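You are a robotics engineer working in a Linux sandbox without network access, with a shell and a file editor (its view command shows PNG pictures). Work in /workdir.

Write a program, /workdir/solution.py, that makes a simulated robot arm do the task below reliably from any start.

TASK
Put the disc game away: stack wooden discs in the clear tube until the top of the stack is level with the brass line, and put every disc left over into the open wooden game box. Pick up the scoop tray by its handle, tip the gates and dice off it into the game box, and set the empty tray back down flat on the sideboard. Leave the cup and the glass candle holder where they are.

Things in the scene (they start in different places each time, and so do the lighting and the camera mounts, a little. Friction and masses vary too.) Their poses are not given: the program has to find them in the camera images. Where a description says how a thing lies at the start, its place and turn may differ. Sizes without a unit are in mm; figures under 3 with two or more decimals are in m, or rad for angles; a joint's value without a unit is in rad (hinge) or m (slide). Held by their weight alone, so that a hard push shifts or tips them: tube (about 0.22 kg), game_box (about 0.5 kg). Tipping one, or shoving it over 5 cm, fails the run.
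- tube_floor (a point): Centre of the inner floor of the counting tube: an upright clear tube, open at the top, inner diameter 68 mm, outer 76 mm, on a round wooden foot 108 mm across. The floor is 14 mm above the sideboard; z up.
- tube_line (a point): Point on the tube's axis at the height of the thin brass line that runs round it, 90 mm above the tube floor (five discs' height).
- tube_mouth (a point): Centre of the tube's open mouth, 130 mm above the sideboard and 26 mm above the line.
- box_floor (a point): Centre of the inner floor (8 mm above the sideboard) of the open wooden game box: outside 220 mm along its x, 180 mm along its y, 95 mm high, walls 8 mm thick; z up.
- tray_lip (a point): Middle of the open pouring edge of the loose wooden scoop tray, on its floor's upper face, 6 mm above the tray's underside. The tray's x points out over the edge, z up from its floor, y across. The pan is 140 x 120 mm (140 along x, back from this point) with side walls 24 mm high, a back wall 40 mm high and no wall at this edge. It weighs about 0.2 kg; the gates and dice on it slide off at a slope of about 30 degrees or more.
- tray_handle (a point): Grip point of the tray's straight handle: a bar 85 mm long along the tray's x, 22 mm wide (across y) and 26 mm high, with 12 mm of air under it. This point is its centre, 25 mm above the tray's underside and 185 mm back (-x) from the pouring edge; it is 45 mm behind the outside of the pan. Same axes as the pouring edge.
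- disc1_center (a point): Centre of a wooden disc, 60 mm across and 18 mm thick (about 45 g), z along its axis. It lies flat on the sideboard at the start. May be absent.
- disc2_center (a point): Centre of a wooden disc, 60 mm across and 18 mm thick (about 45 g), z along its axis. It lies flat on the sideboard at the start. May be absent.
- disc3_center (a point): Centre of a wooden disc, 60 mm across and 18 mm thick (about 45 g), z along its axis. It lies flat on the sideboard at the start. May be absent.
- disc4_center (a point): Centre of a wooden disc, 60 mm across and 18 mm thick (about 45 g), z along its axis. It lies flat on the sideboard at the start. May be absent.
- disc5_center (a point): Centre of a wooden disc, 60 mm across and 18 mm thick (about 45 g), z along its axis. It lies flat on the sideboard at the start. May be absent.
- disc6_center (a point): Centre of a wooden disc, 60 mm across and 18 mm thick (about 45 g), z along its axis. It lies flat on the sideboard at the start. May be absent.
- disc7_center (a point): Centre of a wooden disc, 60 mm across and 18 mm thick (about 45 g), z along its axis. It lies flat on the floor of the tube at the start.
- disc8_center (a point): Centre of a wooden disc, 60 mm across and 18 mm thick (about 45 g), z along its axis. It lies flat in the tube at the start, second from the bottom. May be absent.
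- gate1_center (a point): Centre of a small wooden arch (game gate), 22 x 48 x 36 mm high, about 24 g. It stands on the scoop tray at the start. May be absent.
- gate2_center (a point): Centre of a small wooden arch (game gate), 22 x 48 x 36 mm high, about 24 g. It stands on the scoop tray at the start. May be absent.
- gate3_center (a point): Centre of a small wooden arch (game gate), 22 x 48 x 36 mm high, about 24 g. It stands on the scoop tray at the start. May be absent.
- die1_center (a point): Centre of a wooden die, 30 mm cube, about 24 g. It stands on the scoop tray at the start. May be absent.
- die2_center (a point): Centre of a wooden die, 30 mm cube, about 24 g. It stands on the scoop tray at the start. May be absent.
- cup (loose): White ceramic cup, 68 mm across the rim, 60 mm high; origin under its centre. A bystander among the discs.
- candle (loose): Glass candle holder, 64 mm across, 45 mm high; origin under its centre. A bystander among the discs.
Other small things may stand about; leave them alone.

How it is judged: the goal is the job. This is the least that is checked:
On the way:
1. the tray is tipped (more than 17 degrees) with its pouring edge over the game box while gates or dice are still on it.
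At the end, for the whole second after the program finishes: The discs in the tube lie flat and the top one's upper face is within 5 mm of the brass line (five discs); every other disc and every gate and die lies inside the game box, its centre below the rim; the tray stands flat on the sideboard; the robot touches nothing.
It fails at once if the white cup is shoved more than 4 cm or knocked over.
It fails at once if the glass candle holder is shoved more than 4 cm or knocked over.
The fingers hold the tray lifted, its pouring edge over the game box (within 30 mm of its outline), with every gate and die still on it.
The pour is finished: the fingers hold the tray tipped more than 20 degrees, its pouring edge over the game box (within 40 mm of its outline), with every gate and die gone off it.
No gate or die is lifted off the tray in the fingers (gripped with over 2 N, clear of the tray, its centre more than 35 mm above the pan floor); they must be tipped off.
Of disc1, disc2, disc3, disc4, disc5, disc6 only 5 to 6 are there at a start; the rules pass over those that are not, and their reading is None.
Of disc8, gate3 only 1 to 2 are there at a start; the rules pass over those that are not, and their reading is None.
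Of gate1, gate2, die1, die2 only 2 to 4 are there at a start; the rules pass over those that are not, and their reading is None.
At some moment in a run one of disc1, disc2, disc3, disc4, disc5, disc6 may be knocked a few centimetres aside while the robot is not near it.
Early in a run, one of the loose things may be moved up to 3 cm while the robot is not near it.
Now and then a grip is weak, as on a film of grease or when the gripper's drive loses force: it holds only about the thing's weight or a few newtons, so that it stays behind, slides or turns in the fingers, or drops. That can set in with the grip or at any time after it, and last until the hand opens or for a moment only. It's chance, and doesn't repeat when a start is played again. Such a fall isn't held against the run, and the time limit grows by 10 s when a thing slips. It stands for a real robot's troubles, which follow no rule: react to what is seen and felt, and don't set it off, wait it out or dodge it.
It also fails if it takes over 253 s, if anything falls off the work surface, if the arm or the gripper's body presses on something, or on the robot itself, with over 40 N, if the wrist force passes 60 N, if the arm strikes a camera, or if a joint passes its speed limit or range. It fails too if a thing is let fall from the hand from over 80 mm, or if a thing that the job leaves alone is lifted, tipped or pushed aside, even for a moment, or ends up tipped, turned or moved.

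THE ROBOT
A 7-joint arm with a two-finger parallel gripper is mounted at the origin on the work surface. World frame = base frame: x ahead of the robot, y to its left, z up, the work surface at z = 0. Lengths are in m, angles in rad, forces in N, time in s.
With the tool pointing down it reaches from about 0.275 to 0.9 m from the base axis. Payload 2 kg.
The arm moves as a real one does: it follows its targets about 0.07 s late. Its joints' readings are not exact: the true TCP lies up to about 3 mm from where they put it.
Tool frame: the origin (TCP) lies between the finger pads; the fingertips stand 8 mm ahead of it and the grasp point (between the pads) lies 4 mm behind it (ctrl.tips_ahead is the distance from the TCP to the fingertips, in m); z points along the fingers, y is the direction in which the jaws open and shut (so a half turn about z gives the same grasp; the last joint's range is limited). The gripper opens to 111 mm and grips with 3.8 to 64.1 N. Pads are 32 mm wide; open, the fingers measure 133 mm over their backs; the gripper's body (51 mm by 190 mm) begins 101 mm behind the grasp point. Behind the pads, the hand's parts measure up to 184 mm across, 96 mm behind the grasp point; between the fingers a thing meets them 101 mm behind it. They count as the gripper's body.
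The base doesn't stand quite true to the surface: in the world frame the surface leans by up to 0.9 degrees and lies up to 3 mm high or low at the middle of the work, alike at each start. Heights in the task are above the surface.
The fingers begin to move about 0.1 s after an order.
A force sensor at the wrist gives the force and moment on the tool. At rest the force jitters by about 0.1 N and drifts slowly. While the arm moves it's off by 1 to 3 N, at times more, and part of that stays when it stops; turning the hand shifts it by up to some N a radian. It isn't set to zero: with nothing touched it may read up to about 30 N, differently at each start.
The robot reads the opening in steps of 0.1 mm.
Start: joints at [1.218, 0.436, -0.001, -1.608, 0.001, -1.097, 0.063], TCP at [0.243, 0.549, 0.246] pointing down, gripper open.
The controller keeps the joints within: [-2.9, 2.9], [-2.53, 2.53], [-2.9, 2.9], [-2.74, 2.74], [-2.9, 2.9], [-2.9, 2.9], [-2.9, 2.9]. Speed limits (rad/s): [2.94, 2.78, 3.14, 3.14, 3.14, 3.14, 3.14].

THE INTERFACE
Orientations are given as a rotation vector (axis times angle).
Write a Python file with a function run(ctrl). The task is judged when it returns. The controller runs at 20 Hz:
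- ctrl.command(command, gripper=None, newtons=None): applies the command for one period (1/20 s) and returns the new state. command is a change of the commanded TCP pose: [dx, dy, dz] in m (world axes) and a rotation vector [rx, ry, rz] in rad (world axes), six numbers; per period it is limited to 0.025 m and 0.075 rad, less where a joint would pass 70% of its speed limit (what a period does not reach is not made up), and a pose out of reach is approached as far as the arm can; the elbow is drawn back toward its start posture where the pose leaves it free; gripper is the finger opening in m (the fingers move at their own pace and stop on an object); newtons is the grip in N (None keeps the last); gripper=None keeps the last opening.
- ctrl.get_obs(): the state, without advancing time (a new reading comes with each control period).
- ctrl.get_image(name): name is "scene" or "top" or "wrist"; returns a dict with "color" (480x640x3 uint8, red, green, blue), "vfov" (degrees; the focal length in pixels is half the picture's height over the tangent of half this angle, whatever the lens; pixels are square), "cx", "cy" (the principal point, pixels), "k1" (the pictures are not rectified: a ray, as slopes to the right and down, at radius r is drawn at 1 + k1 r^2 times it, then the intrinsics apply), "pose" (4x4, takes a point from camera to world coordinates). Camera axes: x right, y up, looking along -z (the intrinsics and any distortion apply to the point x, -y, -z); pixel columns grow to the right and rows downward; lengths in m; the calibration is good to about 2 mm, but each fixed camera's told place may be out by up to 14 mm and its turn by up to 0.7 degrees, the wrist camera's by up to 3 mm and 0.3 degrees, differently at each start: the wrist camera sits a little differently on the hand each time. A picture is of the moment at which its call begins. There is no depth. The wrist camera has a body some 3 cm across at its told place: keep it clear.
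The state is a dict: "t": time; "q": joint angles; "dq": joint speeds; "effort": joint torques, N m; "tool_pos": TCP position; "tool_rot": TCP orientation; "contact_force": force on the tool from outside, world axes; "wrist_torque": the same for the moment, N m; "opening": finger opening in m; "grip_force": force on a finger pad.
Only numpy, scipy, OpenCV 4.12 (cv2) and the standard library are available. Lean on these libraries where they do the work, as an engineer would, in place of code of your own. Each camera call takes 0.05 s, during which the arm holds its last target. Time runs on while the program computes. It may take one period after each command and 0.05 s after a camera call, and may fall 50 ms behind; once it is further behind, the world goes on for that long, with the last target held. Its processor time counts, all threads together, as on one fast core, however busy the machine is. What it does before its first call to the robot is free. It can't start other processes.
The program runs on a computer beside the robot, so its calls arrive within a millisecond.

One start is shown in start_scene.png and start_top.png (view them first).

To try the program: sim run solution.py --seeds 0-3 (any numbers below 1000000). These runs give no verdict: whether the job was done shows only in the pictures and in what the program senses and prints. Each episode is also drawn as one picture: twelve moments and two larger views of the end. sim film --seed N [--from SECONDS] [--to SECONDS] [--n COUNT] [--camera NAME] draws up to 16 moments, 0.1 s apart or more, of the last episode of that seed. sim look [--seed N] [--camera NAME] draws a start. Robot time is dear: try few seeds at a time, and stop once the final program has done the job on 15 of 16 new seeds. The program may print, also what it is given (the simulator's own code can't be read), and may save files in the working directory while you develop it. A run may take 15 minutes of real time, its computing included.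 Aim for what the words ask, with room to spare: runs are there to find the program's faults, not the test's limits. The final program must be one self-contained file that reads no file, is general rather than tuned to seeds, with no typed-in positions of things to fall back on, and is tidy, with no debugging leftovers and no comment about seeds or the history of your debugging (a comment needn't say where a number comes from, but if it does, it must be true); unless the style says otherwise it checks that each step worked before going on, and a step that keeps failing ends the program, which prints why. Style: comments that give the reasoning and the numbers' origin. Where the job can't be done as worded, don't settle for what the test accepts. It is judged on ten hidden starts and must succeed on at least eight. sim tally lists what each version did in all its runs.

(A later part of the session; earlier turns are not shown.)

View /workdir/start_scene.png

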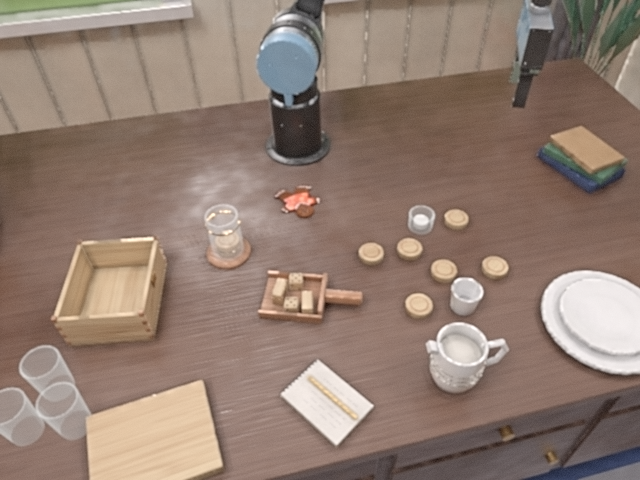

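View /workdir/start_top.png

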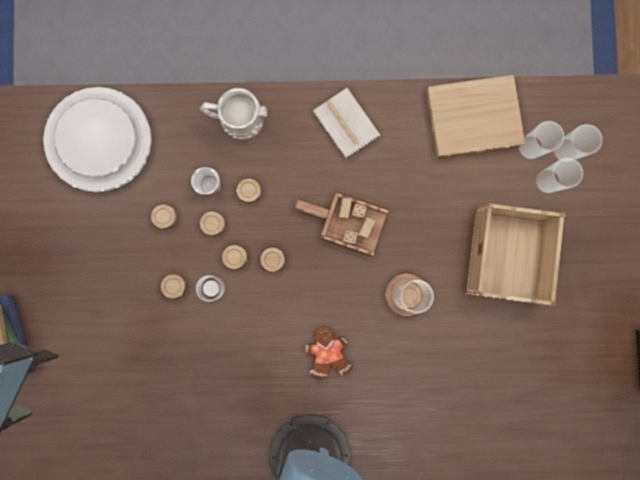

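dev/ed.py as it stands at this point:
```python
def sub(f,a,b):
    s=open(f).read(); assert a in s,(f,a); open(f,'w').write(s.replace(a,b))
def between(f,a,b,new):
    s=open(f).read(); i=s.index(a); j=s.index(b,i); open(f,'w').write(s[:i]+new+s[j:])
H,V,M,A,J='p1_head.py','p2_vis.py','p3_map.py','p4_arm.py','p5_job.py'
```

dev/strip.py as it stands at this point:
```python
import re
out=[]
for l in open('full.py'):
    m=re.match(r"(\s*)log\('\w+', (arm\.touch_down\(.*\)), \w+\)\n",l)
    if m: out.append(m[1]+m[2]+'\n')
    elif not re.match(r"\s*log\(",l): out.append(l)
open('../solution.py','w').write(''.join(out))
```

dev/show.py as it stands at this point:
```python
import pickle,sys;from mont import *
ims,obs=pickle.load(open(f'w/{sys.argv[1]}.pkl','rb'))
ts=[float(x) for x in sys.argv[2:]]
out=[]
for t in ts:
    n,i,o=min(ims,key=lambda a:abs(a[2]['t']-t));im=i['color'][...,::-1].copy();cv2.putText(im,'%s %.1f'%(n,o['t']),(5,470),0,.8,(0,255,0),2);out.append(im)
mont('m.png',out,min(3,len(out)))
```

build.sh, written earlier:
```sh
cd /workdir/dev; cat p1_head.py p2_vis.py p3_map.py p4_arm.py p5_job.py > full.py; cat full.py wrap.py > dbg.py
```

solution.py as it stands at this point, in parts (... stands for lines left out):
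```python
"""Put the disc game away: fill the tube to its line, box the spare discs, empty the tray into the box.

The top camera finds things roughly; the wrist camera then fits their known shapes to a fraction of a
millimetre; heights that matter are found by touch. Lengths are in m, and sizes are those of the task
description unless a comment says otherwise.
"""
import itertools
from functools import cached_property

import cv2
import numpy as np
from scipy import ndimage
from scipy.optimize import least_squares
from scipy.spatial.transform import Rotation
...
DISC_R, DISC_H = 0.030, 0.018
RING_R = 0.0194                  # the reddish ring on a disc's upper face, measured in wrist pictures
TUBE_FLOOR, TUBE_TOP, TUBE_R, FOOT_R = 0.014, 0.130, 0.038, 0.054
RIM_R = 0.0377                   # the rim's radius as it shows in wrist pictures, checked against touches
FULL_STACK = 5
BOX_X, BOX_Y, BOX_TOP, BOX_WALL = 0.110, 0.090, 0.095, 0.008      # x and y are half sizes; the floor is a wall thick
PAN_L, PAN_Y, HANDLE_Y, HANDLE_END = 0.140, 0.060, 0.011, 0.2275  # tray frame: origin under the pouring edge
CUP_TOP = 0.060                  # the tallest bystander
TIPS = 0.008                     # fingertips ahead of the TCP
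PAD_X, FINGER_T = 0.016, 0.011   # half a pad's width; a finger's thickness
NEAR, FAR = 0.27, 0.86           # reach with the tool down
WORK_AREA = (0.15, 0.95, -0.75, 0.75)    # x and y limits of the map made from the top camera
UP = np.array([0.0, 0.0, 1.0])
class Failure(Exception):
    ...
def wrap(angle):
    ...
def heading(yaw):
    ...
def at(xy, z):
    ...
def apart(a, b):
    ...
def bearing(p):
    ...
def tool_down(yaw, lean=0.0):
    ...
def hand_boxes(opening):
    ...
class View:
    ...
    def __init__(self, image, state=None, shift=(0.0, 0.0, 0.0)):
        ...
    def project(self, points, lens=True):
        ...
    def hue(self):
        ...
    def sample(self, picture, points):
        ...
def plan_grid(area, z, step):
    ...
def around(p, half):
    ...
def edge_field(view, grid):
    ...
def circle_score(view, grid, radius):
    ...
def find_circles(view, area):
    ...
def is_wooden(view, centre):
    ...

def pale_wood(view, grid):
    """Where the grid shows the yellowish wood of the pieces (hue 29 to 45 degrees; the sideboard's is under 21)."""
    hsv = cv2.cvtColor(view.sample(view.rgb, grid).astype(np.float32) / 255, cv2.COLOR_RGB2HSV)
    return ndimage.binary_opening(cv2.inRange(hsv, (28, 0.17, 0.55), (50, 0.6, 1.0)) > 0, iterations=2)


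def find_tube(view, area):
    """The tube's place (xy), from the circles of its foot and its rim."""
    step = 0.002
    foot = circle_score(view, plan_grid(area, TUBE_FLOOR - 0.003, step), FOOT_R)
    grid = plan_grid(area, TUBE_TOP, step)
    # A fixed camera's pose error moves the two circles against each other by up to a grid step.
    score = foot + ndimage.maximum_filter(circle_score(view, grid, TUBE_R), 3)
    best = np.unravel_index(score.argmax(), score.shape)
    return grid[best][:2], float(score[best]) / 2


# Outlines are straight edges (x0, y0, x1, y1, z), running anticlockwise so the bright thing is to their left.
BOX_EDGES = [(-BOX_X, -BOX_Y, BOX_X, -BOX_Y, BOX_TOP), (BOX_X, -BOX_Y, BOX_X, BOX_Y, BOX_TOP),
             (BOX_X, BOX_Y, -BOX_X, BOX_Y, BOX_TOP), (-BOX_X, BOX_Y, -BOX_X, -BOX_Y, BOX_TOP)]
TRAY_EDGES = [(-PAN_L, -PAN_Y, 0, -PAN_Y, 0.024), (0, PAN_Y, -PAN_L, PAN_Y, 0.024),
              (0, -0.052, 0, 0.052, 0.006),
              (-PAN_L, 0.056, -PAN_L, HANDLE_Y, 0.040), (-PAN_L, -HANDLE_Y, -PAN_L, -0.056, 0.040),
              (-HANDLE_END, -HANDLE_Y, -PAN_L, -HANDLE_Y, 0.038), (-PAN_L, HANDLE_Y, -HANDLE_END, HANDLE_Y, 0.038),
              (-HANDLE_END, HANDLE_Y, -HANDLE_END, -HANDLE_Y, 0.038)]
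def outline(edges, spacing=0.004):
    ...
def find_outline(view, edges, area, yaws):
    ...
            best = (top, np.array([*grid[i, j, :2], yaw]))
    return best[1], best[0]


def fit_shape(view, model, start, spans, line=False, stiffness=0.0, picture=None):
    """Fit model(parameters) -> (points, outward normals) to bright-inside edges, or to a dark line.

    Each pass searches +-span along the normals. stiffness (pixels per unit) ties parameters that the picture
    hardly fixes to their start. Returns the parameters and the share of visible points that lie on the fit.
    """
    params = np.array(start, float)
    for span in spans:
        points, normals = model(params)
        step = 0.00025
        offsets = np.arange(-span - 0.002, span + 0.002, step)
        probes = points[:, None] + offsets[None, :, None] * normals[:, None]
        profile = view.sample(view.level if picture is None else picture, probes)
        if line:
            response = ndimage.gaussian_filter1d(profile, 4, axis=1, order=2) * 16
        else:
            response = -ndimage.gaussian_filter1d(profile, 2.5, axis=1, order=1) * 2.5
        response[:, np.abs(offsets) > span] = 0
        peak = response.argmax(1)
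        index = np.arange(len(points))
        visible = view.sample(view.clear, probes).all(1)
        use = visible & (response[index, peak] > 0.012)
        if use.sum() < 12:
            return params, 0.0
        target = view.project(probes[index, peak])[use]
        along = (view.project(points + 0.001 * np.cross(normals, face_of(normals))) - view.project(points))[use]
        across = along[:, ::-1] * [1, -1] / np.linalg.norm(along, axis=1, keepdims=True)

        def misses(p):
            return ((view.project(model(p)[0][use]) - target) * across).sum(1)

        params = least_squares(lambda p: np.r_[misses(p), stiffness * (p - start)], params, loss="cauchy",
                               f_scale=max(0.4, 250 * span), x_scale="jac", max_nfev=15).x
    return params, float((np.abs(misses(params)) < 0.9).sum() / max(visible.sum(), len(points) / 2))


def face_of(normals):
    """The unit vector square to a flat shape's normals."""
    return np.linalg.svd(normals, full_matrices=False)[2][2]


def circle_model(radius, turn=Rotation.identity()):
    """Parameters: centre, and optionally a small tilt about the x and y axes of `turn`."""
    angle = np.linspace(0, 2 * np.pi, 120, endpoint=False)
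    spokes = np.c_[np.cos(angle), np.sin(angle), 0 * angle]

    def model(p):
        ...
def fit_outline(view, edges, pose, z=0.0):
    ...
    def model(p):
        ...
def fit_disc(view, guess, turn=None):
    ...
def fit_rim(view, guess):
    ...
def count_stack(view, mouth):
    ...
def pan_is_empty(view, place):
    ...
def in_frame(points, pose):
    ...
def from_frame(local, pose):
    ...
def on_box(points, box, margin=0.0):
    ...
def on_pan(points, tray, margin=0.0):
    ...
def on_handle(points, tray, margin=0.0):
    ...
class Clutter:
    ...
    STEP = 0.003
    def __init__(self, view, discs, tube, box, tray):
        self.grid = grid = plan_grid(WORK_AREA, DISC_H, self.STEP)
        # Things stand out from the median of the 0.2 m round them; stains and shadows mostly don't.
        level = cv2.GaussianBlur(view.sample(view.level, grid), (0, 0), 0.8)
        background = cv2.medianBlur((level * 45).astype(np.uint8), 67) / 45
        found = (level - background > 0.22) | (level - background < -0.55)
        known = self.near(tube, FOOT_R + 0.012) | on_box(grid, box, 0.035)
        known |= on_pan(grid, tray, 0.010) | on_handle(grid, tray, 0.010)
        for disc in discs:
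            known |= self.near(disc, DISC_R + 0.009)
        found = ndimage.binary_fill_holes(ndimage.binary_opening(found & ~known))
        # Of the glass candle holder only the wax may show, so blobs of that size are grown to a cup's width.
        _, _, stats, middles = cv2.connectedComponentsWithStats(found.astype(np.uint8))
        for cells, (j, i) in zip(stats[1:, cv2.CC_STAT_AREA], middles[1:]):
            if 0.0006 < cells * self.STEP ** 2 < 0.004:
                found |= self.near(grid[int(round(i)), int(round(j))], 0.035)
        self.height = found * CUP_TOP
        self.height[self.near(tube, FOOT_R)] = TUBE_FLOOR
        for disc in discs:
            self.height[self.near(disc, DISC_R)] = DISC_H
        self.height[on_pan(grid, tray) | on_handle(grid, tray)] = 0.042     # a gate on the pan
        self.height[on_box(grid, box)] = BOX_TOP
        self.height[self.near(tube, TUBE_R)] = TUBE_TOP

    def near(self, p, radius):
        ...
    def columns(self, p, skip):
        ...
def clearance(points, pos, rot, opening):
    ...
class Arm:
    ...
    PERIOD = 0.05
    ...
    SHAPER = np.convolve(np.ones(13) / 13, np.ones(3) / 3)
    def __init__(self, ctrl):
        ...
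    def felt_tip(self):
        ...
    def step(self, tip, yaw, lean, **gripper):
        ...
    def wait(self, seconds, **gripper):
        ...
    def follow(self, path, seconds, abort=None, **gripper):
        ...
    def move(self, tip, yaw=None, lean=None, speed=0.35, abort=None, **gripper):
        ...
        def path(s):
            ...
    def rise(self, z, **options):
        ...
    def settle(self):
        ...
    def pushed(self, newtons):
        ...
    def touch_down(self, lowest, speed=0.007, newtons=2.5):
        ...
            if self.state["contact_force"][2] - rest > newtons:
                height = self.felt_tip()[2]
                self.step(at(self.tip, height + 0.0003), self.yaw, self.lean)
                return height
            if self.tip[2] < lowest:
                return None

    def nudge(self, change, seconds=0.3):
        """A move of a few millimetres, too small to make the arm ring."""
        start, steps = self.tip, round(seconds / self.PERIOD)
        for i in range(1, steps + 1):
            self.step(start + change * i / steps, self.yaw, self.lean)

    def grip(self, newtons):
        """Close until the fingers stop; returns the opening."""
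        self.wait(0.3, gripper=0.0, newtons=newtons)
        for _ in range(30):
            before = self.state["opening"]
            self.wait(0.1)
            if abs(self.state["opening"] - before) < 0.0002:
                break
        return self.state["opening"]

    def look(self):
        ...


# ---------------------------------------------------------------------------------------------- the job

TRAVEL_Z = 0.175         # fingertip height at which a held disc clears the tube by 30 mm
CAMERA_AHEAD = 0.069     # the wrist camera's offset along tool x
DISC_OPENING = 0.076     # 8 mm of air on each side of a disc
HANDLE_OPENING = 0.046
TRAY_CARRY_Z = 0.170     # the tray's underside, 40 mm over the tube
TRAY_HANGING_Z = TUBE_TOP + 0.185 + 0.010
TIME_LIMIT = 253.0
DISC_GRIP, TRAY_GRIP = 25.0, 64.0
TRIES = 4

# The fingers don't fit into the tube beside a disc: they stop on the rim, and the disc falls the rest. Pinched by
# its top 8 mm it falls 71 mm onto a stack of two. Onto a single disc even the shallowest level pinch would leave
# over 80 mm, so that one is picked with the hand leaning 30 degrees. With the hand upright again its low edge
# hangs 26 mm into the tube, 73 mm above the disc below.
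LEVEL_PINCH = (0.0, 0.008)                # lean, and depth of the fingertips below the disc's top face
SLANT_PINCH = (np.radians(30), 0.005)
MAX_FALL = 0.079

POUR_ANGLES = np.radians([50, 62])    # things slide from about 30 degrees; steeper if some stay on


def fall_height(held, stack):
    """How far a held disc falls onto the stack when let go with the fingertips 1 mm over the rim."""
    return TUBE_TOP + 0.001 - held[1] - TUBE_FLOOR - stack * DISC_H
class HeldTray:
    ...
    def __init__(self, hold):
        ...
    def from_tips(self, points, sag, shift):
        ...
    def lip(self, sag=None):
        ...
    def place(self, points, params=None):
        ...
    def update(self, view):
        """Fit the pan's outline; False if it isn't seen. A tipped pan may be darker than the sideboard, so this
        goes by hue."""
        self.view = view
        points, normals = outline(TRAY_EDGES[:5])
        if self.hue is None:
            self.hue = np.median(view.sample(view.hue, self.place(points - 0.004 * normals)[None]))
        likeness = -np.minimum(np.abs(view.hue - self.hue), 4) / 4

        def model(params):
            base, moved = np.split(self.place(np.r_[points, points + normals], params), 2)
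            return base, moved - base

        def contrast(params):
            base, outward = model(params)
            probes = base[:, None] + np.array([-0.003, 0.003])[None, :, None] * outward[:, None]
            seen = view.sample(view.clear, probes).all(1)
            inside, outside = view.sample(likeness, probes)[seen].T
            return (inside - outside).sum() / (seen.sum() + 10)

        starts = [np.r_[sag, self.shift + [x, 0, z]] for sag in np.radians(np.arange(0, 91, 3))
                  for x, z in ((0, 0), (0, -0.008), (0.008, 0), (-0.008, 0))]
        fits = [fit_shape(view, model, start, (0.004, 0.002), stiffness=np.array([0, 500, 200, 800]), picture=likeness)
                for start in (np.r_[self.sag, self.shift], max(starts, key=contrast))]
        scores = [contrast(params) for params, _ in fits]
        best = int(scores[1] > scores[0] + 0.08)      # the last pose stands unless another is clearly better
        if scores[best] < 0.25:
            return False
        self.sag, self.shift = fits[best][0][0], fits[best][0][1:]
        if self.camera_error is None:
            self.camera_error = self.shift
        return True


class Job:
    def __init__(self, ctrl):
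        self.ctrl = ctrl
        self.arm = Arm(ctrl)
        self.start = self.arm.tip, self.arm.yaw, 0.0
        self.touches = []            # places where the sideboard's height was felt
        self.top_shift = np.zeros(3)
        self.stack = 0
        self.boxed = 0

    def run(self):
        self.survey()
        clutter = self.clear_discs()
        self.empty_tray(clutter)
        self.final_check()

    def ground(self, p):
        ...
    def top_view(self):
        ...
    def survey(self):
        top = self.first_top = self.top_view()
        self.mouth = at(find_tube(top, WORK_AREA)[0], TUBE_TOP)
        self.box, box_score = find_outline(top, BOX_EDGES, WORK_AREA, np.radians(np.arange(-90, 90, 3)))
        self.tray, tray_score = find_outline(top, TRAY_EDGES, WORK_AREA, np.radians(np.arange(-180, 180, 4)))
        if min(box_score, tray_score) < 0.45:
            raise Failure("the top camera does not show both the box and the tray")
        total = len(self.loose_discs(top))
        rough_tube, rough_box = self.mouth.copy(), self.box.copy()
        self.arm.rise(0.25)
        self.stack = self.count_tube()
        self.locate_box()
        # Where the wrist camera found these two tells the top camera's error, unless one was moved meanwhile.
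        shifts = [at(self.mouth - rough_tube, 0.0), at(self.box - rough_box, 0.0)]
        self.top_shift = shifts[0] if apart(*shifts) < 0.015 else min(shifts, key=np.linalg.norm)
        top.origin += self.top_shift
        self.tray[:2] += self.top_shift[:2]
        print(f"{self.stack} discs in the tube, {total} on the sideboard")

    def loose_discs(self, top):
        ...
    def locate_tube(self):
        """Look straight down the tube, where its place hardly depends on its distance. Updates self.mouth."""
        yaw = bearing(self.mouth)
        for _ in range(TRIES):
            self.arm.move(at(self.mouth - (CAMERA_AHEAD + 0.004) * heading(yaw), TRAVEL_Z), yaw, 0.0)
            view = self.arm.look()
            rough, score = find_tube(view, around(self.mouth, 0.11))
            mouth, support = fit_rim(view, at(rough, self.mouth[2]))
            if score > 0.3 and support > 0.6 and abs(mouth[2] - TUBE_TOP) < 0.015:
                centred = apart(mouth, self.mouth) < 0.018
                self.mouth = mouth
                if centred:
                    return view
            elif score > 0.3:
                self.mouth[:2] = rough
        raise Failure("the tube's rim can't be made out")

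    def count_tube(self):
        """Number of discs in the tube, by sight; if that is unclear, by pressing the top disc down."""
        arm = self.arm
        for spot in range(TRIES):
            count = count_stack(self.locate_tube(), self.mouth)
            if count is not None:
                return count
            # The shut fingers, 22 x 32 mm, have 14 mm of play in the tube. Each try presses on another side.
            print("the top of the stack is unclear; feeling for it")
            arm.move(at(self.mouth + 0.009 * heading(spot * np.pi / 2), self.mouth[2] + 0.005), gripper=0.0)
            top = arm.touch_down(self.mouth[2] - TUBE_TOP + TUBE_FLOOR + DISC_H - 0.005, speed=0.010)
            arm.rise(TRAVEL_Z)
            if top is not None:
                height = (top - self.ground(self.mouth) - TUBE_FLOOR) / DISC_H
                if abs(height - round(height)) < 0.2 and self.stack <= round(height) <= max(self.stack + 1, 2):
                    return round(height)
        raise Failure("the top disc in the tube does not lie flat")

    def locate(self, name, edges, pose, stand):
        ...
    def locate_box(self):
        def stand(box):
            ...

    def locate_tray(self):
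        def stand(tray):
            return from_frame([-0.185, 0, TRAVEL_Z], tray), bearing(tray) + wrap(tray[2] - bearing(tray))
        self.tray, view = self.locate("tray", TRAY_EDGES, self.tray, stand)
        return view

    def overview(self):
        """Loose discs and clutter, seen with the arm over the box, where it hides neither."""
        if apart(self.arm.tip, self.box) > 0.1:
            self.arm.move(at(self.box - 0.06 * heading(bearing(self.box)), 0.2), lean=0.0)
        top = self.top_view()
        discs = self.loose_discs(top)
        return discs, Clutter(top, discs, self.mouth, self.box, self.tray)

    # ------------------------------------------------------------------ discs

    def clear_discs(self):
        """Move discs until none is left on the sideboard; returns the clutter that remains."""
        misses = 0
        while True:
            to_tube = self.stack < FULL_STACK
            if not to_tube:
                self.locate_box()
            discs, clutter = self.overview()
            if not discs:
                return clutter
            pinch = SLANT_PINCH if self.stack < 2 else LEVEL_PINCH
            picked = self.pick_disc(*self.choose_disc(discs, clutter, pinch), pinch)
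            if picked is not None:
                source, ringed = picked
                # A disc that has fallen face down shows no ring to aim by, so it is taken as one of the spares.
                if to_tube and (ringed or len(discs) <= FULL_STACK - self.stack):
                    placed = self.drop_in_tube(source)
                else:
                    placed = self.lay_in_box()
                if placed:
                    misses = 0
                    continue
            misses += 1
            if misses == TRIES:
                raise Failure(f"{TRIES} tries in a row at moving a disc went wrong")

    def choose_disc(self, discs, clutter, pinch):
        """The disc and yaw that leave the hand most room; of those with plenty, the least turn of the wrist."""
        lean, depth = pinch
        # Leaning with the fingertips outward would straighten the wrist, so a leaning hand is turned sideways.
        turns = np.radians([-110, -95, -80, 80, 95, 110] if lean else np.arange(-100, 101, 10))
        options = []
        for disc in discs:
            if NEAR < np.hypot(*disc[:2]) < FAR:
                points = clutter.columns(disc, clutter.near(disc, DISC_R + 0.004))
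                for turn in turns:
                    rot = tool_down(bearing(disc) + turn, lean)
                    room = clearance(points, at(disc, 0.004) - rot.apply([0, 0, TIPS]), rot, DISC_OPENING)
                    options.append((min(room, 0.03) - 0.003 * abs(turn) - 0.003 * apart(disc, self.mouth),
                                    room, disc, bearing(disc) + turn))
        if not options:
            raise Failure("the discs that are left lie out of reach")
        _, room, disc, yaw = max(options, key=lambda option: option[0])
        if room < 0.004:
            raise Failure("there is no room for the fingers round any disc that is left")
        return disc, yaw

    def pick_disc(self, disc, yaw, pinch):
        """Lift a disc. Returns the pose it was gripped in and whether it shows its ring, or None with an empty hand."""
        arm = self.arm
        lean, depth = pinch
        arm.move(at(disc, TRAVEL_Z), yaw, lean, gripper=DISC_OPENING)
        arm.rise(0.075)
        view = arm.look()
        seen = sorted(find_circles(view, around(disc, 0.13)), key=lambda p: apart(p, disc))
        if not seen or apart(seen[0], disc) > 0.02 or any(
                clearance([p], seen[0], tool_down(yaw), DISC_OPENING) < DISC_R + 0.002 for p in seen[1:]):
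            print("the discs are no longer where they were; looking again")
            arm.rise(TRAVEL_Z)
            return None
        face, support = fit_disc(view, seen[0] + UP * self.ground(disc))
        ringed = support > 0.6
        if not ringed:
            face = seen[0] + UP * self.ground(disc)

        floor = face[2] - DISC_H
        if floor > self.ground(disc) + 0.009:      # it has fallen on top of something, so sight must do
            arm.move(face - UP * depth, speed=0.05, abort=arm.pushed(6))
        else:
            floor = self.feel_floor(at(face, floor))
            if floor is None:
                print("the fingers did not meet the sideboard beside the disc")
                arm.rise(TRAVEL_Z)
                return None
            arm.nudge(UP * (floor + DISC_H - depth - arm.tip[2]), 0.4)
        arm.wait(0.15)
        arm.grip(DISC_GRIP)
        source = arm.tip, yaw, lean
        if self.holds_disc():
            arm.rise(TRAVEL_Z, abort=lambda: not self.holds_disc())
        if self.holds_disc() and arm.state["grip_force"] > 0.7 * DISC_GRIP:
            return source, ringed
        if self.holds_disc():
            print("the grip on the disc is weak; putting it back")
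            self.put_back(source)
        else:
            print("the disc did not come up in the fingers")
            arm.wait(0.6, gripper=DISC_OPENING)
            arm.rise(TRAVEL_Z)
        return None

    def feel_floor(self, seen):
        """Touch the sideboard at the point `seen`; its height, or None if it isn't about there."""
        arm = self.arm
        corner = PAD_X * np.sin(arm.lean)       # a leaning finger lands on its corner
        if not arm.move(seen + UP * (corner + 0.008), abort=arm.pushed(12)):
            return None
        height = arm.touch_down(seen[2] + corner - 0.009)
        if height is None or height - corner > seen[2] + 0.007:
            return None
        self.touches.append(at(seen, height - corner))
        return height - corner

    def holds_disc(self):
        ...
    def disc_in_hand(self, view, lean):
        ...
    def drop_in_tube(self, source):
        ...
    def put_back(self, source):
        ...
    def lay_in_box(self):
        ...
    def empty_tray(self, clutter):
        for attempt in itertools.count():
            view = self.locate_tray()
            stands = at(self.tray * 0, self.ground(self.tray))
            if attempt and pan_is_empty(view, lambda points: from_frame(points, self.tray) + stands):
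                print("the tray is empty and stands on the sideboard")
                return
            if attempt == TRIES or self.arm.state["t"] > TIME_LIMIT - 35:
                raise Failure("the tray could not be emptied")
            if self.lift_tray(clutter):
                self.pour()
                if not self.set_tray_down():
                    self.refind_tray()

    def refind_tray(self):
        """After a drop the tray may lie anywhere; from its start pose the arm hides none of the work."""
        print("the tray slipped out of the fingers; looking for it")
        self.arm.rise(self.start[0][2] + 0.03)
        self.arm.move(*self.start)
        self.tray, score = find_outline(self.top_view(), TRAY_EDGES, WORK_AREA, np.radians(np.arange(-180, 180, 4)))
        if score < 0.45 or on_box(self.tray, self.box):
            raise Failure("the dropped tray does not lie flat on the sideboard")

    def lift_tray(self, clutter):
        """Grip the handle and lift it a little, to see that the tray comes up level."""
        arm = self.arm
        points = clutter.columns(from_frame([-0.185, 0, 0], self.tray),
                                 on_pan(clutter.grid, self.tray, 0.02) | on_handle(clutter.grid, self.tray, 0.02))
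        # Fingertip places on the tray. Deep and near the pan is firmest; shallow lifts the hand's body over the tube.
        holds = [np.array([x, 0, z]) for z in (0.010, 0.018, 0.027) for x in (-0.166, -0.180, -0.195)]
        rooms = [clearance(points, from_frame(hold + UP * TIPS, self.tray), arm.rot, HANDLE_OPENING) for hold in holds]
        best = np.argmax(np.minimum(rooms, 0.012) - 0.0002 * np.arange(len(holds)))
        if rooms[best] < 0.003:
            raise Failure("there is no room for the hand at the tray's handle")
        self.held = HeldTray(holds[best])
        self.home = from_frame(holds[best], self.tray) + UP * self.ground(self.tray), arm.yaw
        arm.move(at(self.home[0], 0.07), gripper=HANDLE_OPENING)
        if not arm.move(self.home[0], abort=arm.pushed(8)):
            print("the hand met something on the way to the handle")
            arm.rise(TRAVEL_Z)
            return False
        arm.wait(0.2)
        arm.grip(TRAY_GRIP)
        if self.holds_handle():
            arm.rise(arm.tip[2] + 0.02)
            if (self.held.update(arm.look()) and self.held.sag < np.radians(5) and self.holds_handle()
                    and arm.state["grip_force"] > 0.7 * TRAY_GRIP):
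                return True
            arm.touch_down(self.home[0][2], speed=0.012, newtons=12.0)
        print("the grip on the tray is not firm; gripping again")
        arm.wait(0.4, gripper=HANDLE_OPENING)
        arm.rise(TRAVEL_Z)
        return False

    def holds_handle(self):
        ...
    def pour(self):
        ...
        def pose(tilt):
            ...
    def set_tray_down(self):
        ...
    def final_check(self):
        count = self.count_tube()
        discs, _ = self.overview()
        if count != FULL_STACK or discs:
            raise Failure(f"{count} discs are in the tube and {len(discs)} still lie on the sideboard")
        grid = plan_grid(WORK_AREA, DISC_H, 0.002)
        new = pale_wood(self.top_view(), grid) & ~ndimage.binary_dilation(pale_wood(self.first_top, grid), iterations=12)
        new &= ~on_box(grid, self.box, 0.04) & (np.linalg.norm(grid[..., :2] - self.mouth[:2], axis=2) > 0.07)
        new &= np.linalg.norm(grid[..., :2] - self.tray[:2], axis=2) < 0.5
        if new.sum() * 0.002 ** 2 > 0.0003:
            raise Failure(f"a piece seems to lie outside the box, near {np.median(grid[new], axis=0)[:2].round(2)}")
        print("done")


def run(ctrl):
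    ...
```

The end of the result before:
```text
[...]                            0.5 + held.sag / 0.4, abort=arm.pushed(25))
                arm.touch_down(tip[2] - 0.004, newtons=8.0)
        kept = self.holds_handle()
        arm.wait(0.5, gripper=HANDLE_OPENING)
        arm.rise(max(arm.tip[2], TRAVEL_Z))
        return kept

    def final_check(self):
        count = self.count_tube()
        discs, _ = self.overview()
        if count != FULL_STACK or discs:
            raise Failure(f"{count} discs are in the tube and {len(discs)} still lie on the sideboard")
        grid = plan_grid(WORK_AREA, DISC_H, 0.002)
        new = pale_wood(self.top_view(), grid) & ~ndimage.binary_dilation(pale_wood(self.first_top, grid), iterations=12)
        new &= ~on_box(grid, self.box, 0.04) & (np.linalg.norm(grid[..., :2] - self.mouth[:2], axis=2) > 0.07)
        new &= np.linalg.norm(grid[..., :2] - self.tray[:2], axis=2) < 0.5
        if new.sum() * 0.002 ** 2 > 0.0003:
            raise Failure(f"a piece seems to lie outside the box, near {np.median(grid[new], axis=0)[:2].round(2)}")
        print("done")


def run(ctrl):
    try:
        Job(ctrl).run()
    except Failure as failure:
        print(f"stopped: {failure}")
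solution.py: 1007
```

```bash
cd /workdir/dev; python3 - <<'E'
from ed import *
sub(A,'"""Close until the fingers stop; returns the opening."""','"""Close until the fingers stop."""')
sub(A,'''                break
        return self.state["opening"]
''','''                break
''')
sub(A,"    def nudge(self",'''    def lower(self, tip, room):
        """Go down to `tip`, by feel if the hand has hardly any room there. False if something is in the way."""
        if room > 0.005:
            return self.move(tip, abort=self.pushed(10))
        self.move(at(tip, self.tip[2]))
        return self.touch_down(tip[2], speed=0.010, newtons=2.0) is None

    def nudge(self''')
sub(A,"def nudge(self, change, seconds=0.3)","def nudge(self, change, seconds)")
sub(J,'''        if room < 0.004:
            raise Failure("there is no room for the fingers round any disc that is left")
        return disc, yaw
''','''        return disc, yaw, room
''')
sub(J,"self.choose_disc(discs, clutter, pinch), pinch)","self.choose_disc(discs, clutter, lean=pinch[0]), pinch)")
sub(J,"def choose_disc(self, discs, clutter, pinch):","def choose_disc(self, discs, clutter, lean):")
sub(J,"        lean, depth = pinch\n        # Leaning","        # Leaning")
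sub(J,"def pick_disc(self, disc, yaw, pinch)","def pick_disc(self, disc, yaw, room, pinch)")
sub(J,"self.feel_floor(at(face, floor))","self.feel_floor(at(face, floor), room)")
sub(J,"def feel_floor(self, seen):","def feel_floor(self, seen, room):")
sub(J,"arm.move(seen + UP * (corner + 0.008), abort=arm.pushed(12))","arm.lower(seen + UP * (corner + 0.008), room)")
sub(J,"arm.move(face - UP * depth, speed=0.05, abort=arm.pushed(6))","arm.lower(face - UP * depth, room=0.0)")
sub(J,'''        if rooms[best] < 0.003:
            raise Failure("there is no room for the hand at the tray's handle")
''','')
sub(J,"if not arm.move(self.home[0], abort=arm.pushed(8)):","if not arm.lower(self.home[0], rooms[best]):")
sub(J,"arm.move(at(self.home[0], 0.07), gripper","arm.move(at(self.home[0], CUP_TOP + 0.010), gripper")
sub(J,"abs(height - round(height)) < 0.2 and","abs(height - round(height)) < 0.3 and")
sub(J,'''            stands = at(self.tray * 0, self.ground(self.tray))
            if attempt and pan_is_empty(view, lambda points: from_frame(points, self.tray) + stands):
''','''            # Only from here is the whole pan in view; in the fingers its front 25 mm are not.
            if attempt and pan_is_empty(view, lambda p: from_frame(p, self.tray) + UP * self.ground(self.tray)):
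''')
sub(J,'''attempt == TRIES or self.arm.state["t"] > TIME_LIMIT - 35:''','attempt == TRIES:')
sub(J,'''        self.final_check()
''','''        if self.arm.state["t"] < TIME_LIMIT - 15:
            self.final_check()
        else:
            print("finished, with no time left for a last look")
''')
sub(J,'''        self.stack = 0
        self.boxed = 0
''','''        self.first_top = None
        self.mouth = self.box = self.tray = None     # the tube's mouth (x, y, z); the others (x, y, yaw)
        self.held = self.home = None                 # the tray in the fingers, and the pose it was gripped in
        self.total = self.stack = self.boxed = 0     # discs in all, in the tube and laid in the box
''')
sub(J,"        total = len(self.loose_discs(top))\n","        loose = len(self.loose_discs(top))\n")
sub(J,'''        print(f"{self.stack} discs in the tube, {total} on the sideboard")''','''        self.total = self.stack + loose
        print(f"{self.stack} discs in the tube, {loose} on the sideboard")''')
sub(J,'''        discs = self.loose_discs(top)
        return discs, Clutter''','''        discs = self.loose_discs(top)
        if not discs and self.stack + self.boxed < self.total:      # a dropped one may have rolled under the arm
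            top = self.view_all()
            discs = self.loose_discs(top)
        return discs, Clutter''')
sub(J,"    def overview(self):",'''    def view_all(self):
        """From its start pose the arm hides none of the work."""
        self.arm.rise(max(self.arm.tip[2], self.start[0][2]))
        self.arm.move(*self.start)
        return self.top_view()

    def overview(self):''')
sub(J,"seen with the arm over the box, where it hides neither.","seen with the arm drawn aside over the box.")
between(J,'        """After a drop the tray may lie',"        if score < 0.45 or on_box",'''        print("the tray slipped out of the fingers; looking for it")
        self.tray, score = find_outline(self.view_all(), TRAY_EDGES, WORK_AREA, np.radians(np.arange(-180, 180, 4)))
''')
sub(J,'''        new = pale_wood(self.top_view(), grid) & ~ndimage.binary_dilation(pale_wood(self.first_top, grid), iterations=12)
''','''        # Pale wood round the tray's place that wasn't there at the start, outside the box and the tube, is spilt.
        old = ndimage.binary_dilation(pale_wood(self.first_top, grid), iterations=12)
        new = pale_wood(self.top_view(), grid) & ~old
''')
sub(J,"HANDLE_OPENING = 0.046\n","HANDLE_OPENING = 0.046   # 12 mm on each side of the handle\n")
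sub(J,"TRAY_HANGING_Z = TUBE_TOP + 0.185 + 0.010\n","TRAY_HANGING_Z = TUBE_TOP + 0.195     # fingertip height at which a tray hanging by its handle clears the tube\n")
sub(J,"DISC_GRIP, TRAY_GRIP = 25.0, 64.0\n","DISC_GRIP, TRAY_GRIP = 25.0, 64.0     # N; the laden tray twists in the pads with about 0.3 N m, so it gets full force\n")
sub(J,"MAX_FALL = 0.079\n","MAX_FALL = 0.078                          # a disc that would fall further is put back and picked again\n")
sub(J,"if scores[best] < 0.25:","if scores[best] < 0.2:")
sub(V,"def face_of(normals):\n    \"\"\"The unit vector square to a flat shape's normals.\"\"\"\n    return np.linalg.svd(normals, full_matrices=False)[2][2]\n\n\n","")
sub(V,"        along = (view.project(points + 0.001 * np.cross(normals, face_of(normals))) - view.project(points))[use]\n",
"        tangents = np.cross(normals, np.linalg.svd(normals, full_matrices=False)[2][2])     # within the shape's plane\n        along = (view.project(points + 0.001 * tangents) - view.project(points))[use]\n")
sub(V,"    Each pass searches +-span along the normals. stiffness","    Each pass searches +-span along the normals in `picture` (brightness by default).\n    stiffness")
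sub(V,"ties parameters that the picture\n    hardly fixes to their start. Returns","ties parameters that the picture hardly fixes to their start.\n    Returns")
sub(H,"to a fraction of a\nmillimetre;","to about a\nmillimetre;")
E
sh build.sh; python3 strip.py; awk 'length>120{print FNR}' ../solution.py; grep -n 'log(' ../solution.py
cat > t9.py <<'E'
import pickle,glob;import full;from full import *
np.set_printoptions(precision=2,suppress=True,linewidth=220)
S=[pickle.load(open(f,'rb'))['top'] for f in sorted(glob.glob('top/*.pkl'))]+[pickle.load(open(f'w/{h}.pkl','rb'))[0][0][1] for h in ('3ae47','3508f','ce75d')]
for im in S:
    v=View(im);g=plan_grid(WORK_AREA,TUBE_TOP,.002);f=circle_score(v,plan_grid(WORK_AREA,.011,.002),FOOT_R);r=ndimage.maximum_filter(circle_score(v,g,TUBE_R),3);s=(f+r)/2
    k=np.unravel_index(s.argmax(),s.shape);s2=np.where(np.linalg.norm(g-g[k],axis=2)>.03,s,0);k2=np.unravel_index(s2.argmax(),s.shape)
    print(np.array([s[k],f[k],r[k]]),np.array([s[k2],f[k2],r[k2]]),g[k2])
E
python3 t9.py; python3 show.py 3ae47 140.9 55.9; grep -h hold out.txt
```

View /workdir/dev/m.png

```text
85:        self.level = np.log(self.rgb[..., :2].astype(np.float32).mean(2) + 8)
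[0.65 0.73 0.56] [0.37 0.13 0.61] [ 0.76 -0.67  0.13]
[0.65 0.75 0.55] [0.41 0.5  0.32] [0.89 0.29 0.13]
[0.61 0.73 0.49] [0.4  0.48 0.32] [0.85 0.2  0.13]
[0.63 0.72 0.53] [0.39 0.48 0.3 ] [0.84 0.12 0.13]
[0.42 0.74 0.1 ] [0.4  0.51 0.3 ] [0.87 0.23 0.13]
[0.6  0.62 0.57] [0.4  0.48 0.33] [0.85 0.2  0.13]
[0.46 0.72 0.21] [0.41 0.47 0.36] [0.86 0.16 0.13]
[0.59 0.75 0.44] [0.42 0.52 0.31] [0.89 0.21 0.13]
[0.6  0.59 0.61] [0.36 0.13 0.58] [ 0.76 -0.67  0.13]
[0.64 0.66 0.61] [0.36 0.45 0.26] [0.9  0.19 0.13]
[0.65 0.74 0.56] [0.4  0.54 0.27] [0.87 0.22 0.13]
[0.57 0.73 0.41] [0.39 0.46 0.31] [0.9  0.13 0.13]
[0.56 0.61 0.5 ] [0.41 0.45 0.37] [0.88 0.1  0.13]
[0.64 0.69 0.59] [0.4  0.5  0.31] [0.85 0.22 0.13]
[0.6  0.76 0.44] [0.4  0.53 0.26] [0.88 0.14 0.13]
[0.59 0.58 0.59] [0.41 0.55 0.27] [0.89 0.23 0.13]
[0.57 0.61 0.54] [0.42 0.5  0.35] [0.85 0.18 0.13]
[0.56 0.54 0.57] [0.41 0.42 0.4 ] [0.82 0.19 0.13]
[0.64 0.74 0.53] [0.39 0.45 0.34] [0.87 0.12 0.13]
      [157.0] hold [-0.166  0.     0.01 ] [0.022 0.01  0.001 0.022 0.01  0.001 0.022 0.011 0.005]
      [117.3] hold [-0.166  0.     0.01 ] [0.018 0.014 0.013 0.018 0.014 0.013 0.019 0.015 0.014]
      [119.4] hold [-0.166  0.     0.01 ] [0.065 0.069 0.076 0.065 0.069 0.076 0.065 0.069 0.076]
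      [121.2] hold [-0.166  0.     0.01 ] [0.085 0.088 0.09  0.085 0.088 0.093 0.085 0.088 0.093]
      [131.2] hold [-0.166  0.     0.01 ] [0.114 0.109 0.105 0.118 0.113 0.109 0.123 0.119 0.115]
      [137.3] hold [-0.195  0.     0.01 ] [0.    0.001 0.016 0.    0.001 0.016 0.    0.001 0.016]
      [105.4] hold [-0.166  0.     0.01 ] [0.058 0.059 0.061 0.058 0.067 0.068 0.058 0.07  0.077]
      [192.1] hold [-0.166  0.     0.01 ] [0.105 0.1   0.093 0.109 0.105 0.099 0.115 0.111 0.104]
```

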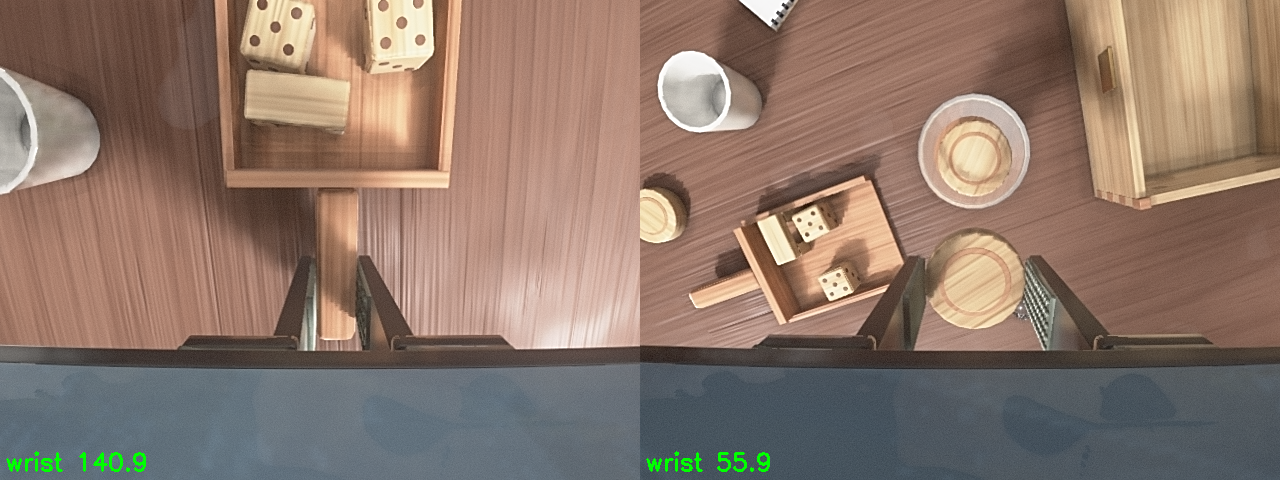

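```bash
cd /workdir/dev; python3 - <<'E'
from ed import *
between(V,"def find_tube","# Outlines are",'''def find_tubes(view, area):
    """Likely places (xy) of the tube with their scores, best first, from the circles of its foot and its rim."""
    step = 0.002
    foot = circle_score(view, plan_grid(area, TUBE_FLOOR - 0.003, step), FOOT_R)
    grid = plan_grid(area, TUBE_TOP, step)
    # The clear rim can be faint, so it counts less; the camera's pose error may also move it by a grid step.
    score = 0.6 * foot + 0.4 * ndimage.maximum_filter(circle_score(view, grid, TUBE_R), 3)
    peaks = score == ndimage.maximum_filter(score, 25)
    return sorted(zip(grid[peaks][:, :2], score[peaks]), key=lambda peak: -peak[1])[:10]


''')
sub(J,"rough, score = find_tube(view, around(self.mouth, 0.11))","rough, score = find_tubes(view, around(self.mouth, 0.11))[0]")
sub(J,"        self.mouth = at(find_tube(top, WORK_AREA)[0], TUBE_TOP)\n","""        # Jugs and glasses are round too, but only the tube has wood in it.
        tubes = [place for place, _ in find_tubes(top, WORK_AREA) if is_wooden(top, place)]
""")
sub(J,'''        if min(box_score, tray_score) < 0.45:
            raise Failure("the top camera does not show both the box and the tray")
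''','''        if not tubes or min(box_score, tray_score) < 0.45:
            raise Failure("the top camera does not show the tube, the box and the tray")
        self.mouth = at(tubes[0], TUBE_TOP)
''')
sub(M,'''        found = (level - background > 0.22) | (level - background < -0.55)
''','''        tray_shadow = on_pan(grid, tray, 0.04) | on_handle(grid, tray, 0.04)
        found = (level - background > 0.22) | ((level - background < -0.55) & ~tray_shadow)
''')
E
sh build.sh; python3 strip.py; awk 'length>120{print FNR}' ../solution.py
cat > t9.py <<'E'
import pickle,glob;import full;from full import *
np.set_printoptions(precision=2,suppress=True,linewidth=220)
S=[pickle.load(open(f,'rb'))['top'] for f in sorted(glob.glob('top/*.pkl'))]+[pickle.load(open(f'w/{h}.pkl','rb'))[0][0][1] for h in ('3ae47','3508f','ce75d')]
for im in S:
    v=View(im);print([(p,round(float(s),2)) for p,s in find_tubes(v,WORK_AREA) if is_wooden(v,p)][:2])
E
python3 t9.py; cd ..; sim run solution.py --seeds 100-107 > dev/f1.txt; grep -v -E 'discs in the (tube|box)$' dev/f1.txt
```

```text
[(array([ 0.44, -0.17]), 0.67), (array([0.56, 0.08]), 0.24)]
[(array([ 0.41, -0.08]), 0.67), (array([ 0.62, -0.13]), 0.29)]
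[(array([0.46, 0.02]), 0.64), (array([ 0.55, -0.18]), 0.26)]
[(array([ 0.42, -0.05]), 0.64), (array([ 0.66, -0.06]), 0.24)]
[(array([0.43, 0.02]), 0.48), (array([0.59, 0.09]), 0.28)]
[(array([ 0.41, -0.16]), 0.6), (array([ 0.6, -0.1]), 0.23)]
[(array([0.46, 0.  ]), 0.51), (array([ 0.53, -0.36]), 0.26)]
[(array([ 0.45, -0.12]), 0.62), (array([ 0.61, -0.01]), 0.24)]
[(array([ 0.52, -0.2 ]), 0.6), (array([ 0.65, -0.06]), 0.27)]
[(array([ 0.42, -0.16]), 0.64), (array([ 0.59, -0.06]), 0.25)]
[(array([0.44, 0.02]), 0.67), (array([ 0.36, -0.35]), 0.23)]
[(array([0.48, 0.  ]), 0.6), (array([ 0.49, -0.21]), 0.29)]
[(array([ 0.49, -0.25]), 0.57), (array([ 0.62, -0.43]), 0.28)]
[(array([ 0.4 , -0.17]), 0.65), (array([ 0.59, -0.19]), 0.24)]
[(array([ 0.43, -0.02]), 0.63), (array([ 0.54, -0.22]), 0.29)]
[(array([ 0.4 , -0.19]), 0.59), (array([ 0.67, -0.02]), 0.26)]
[(array([ 0.56, -0.21]), 0.58), (array([ 0.53, -0.05]), 0.28)]
[(array([ 0.48, -0.14]), 0.55), (array([ 0.61, -0.18]), 0.3)]
[(array([ 0.4 , -0.15]), 0.66), (array([0.52, 0.33]), 0.3)]
seed 100: ran (135.53 s, 2.63 s of it while the program computed)
  peaks (forces smoothed over 0.04 s; joint_speed as a share of its limit): {'wrist_N': 17.92, 'joint_speed': 0.4}
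  printed:
    2 discs in the tube, 5 on the sideboard
    the tray is empty and stands on the sideboard
    done
seed 101: ran (143.31 s, 3.91 s of it while the program computed)
  peaks (forces smoothed over 0.04 s; joint_speed as a share of its limit): {'wrist_N': 21.66, 'joint_speed': 0.39}
  printed:
    2 discs in the tube, 5 on the sideboard
    the disc did not come up in the fingers
    the tray is empty and stands on the sideboard
    done
seed 102: ran (166.46 s, 3.01 s of it while the program computed)
  peaks (forces smoothed over 0.04 s; joint_speed as a share of its limit): {'wrist_N': 16.1, 'joint_speed': 0.39}
  printed:
    2 discs in the tube, 6 on the sideboard
    the grip on the disc is weak; putting it back
    the tray is empty and stands on the sideboard
    done
seed 103: ran (133.68 s, 4.53 s of it while the program computed)
  peaks (forces smoothed over 0.04 s; joint_speed as a share of its limit): {'wrist_N': 16.27, 'joint_speed': 0.39}
  printed:
    2 discs in the tube, 5 on the sideboard
    the tray is empty and stands on the sideboard
    done
seed 104: ran (136.83 s, 3.43 s of it while the program computed)
  peaks (forces smoothed over 0.04 s; joint_speed as a share of its limit): {'wrist_N': 19.5, 'joint_speed': 0.7}
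  printed:
    1 discs in the tube, 5 on the sideboard
    the tray is empty and stands on the sideboard
    done
seed 105: ran (148.06 s, 4.06 s of it while the program computed)
  peaks (forces smoothed over 0.04 s; joint_speed as a share of its limit): {'wrist_N': 20.99, 'joint_speed': 0.39}
  printed:
    2 discs in the tube, 6 on the sideboard
    the tray is empty and stands on the sideboard
    done
seed 106: ran (171.53 s, 4.13 s of it while the program computed)
  peaks (forces smoothed over 0.04 s; joint_speed as a share of its limit): {'wrist_N': 22.0, 'joint_speed': 0.4}
  printed:
    2 discs in the tube, 6 on the sideboard
    the disc did not come up in the fingers
    the disc did not come up in the fingers
    the tray is empty and stands on the sideboard
    done
seed 107: ran (156.58 s, 3.23 s of it while the program computed)
  peaks (forces smoothed over 0.04 s; joint_speed as a share of its limit): {'wrist_N': 15.83, 'joint_speed': 0.36}
  printed:
    2 discs in the tube, 5 on the sideboard
    the disc did not come up in the fingers
    the disc did not come up in the fingers
    the tray is empty and stands on the sideboard
    done
seed 100 drawn, picture: /workdir/pics/film_46_100.png
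seed 101 drawn, picture: /workdir/pics/film_46_101.png
seed 102 drawn, picture: /workdir/pics/film_46_102.png
seed 103 drawn, picture: /workdir/pics/film_46_103.png
seed 104 drawn, picture: /workdir/pics/film_46_104.png
seed 105 drawn, picture: /workdir/pics/film_46_105.png
seed 106 drawn, picture: /workdir/pics/film_46_106.png
seed 107 drawn, picture: /workdir/pics/film_46_107.png
8 run
```

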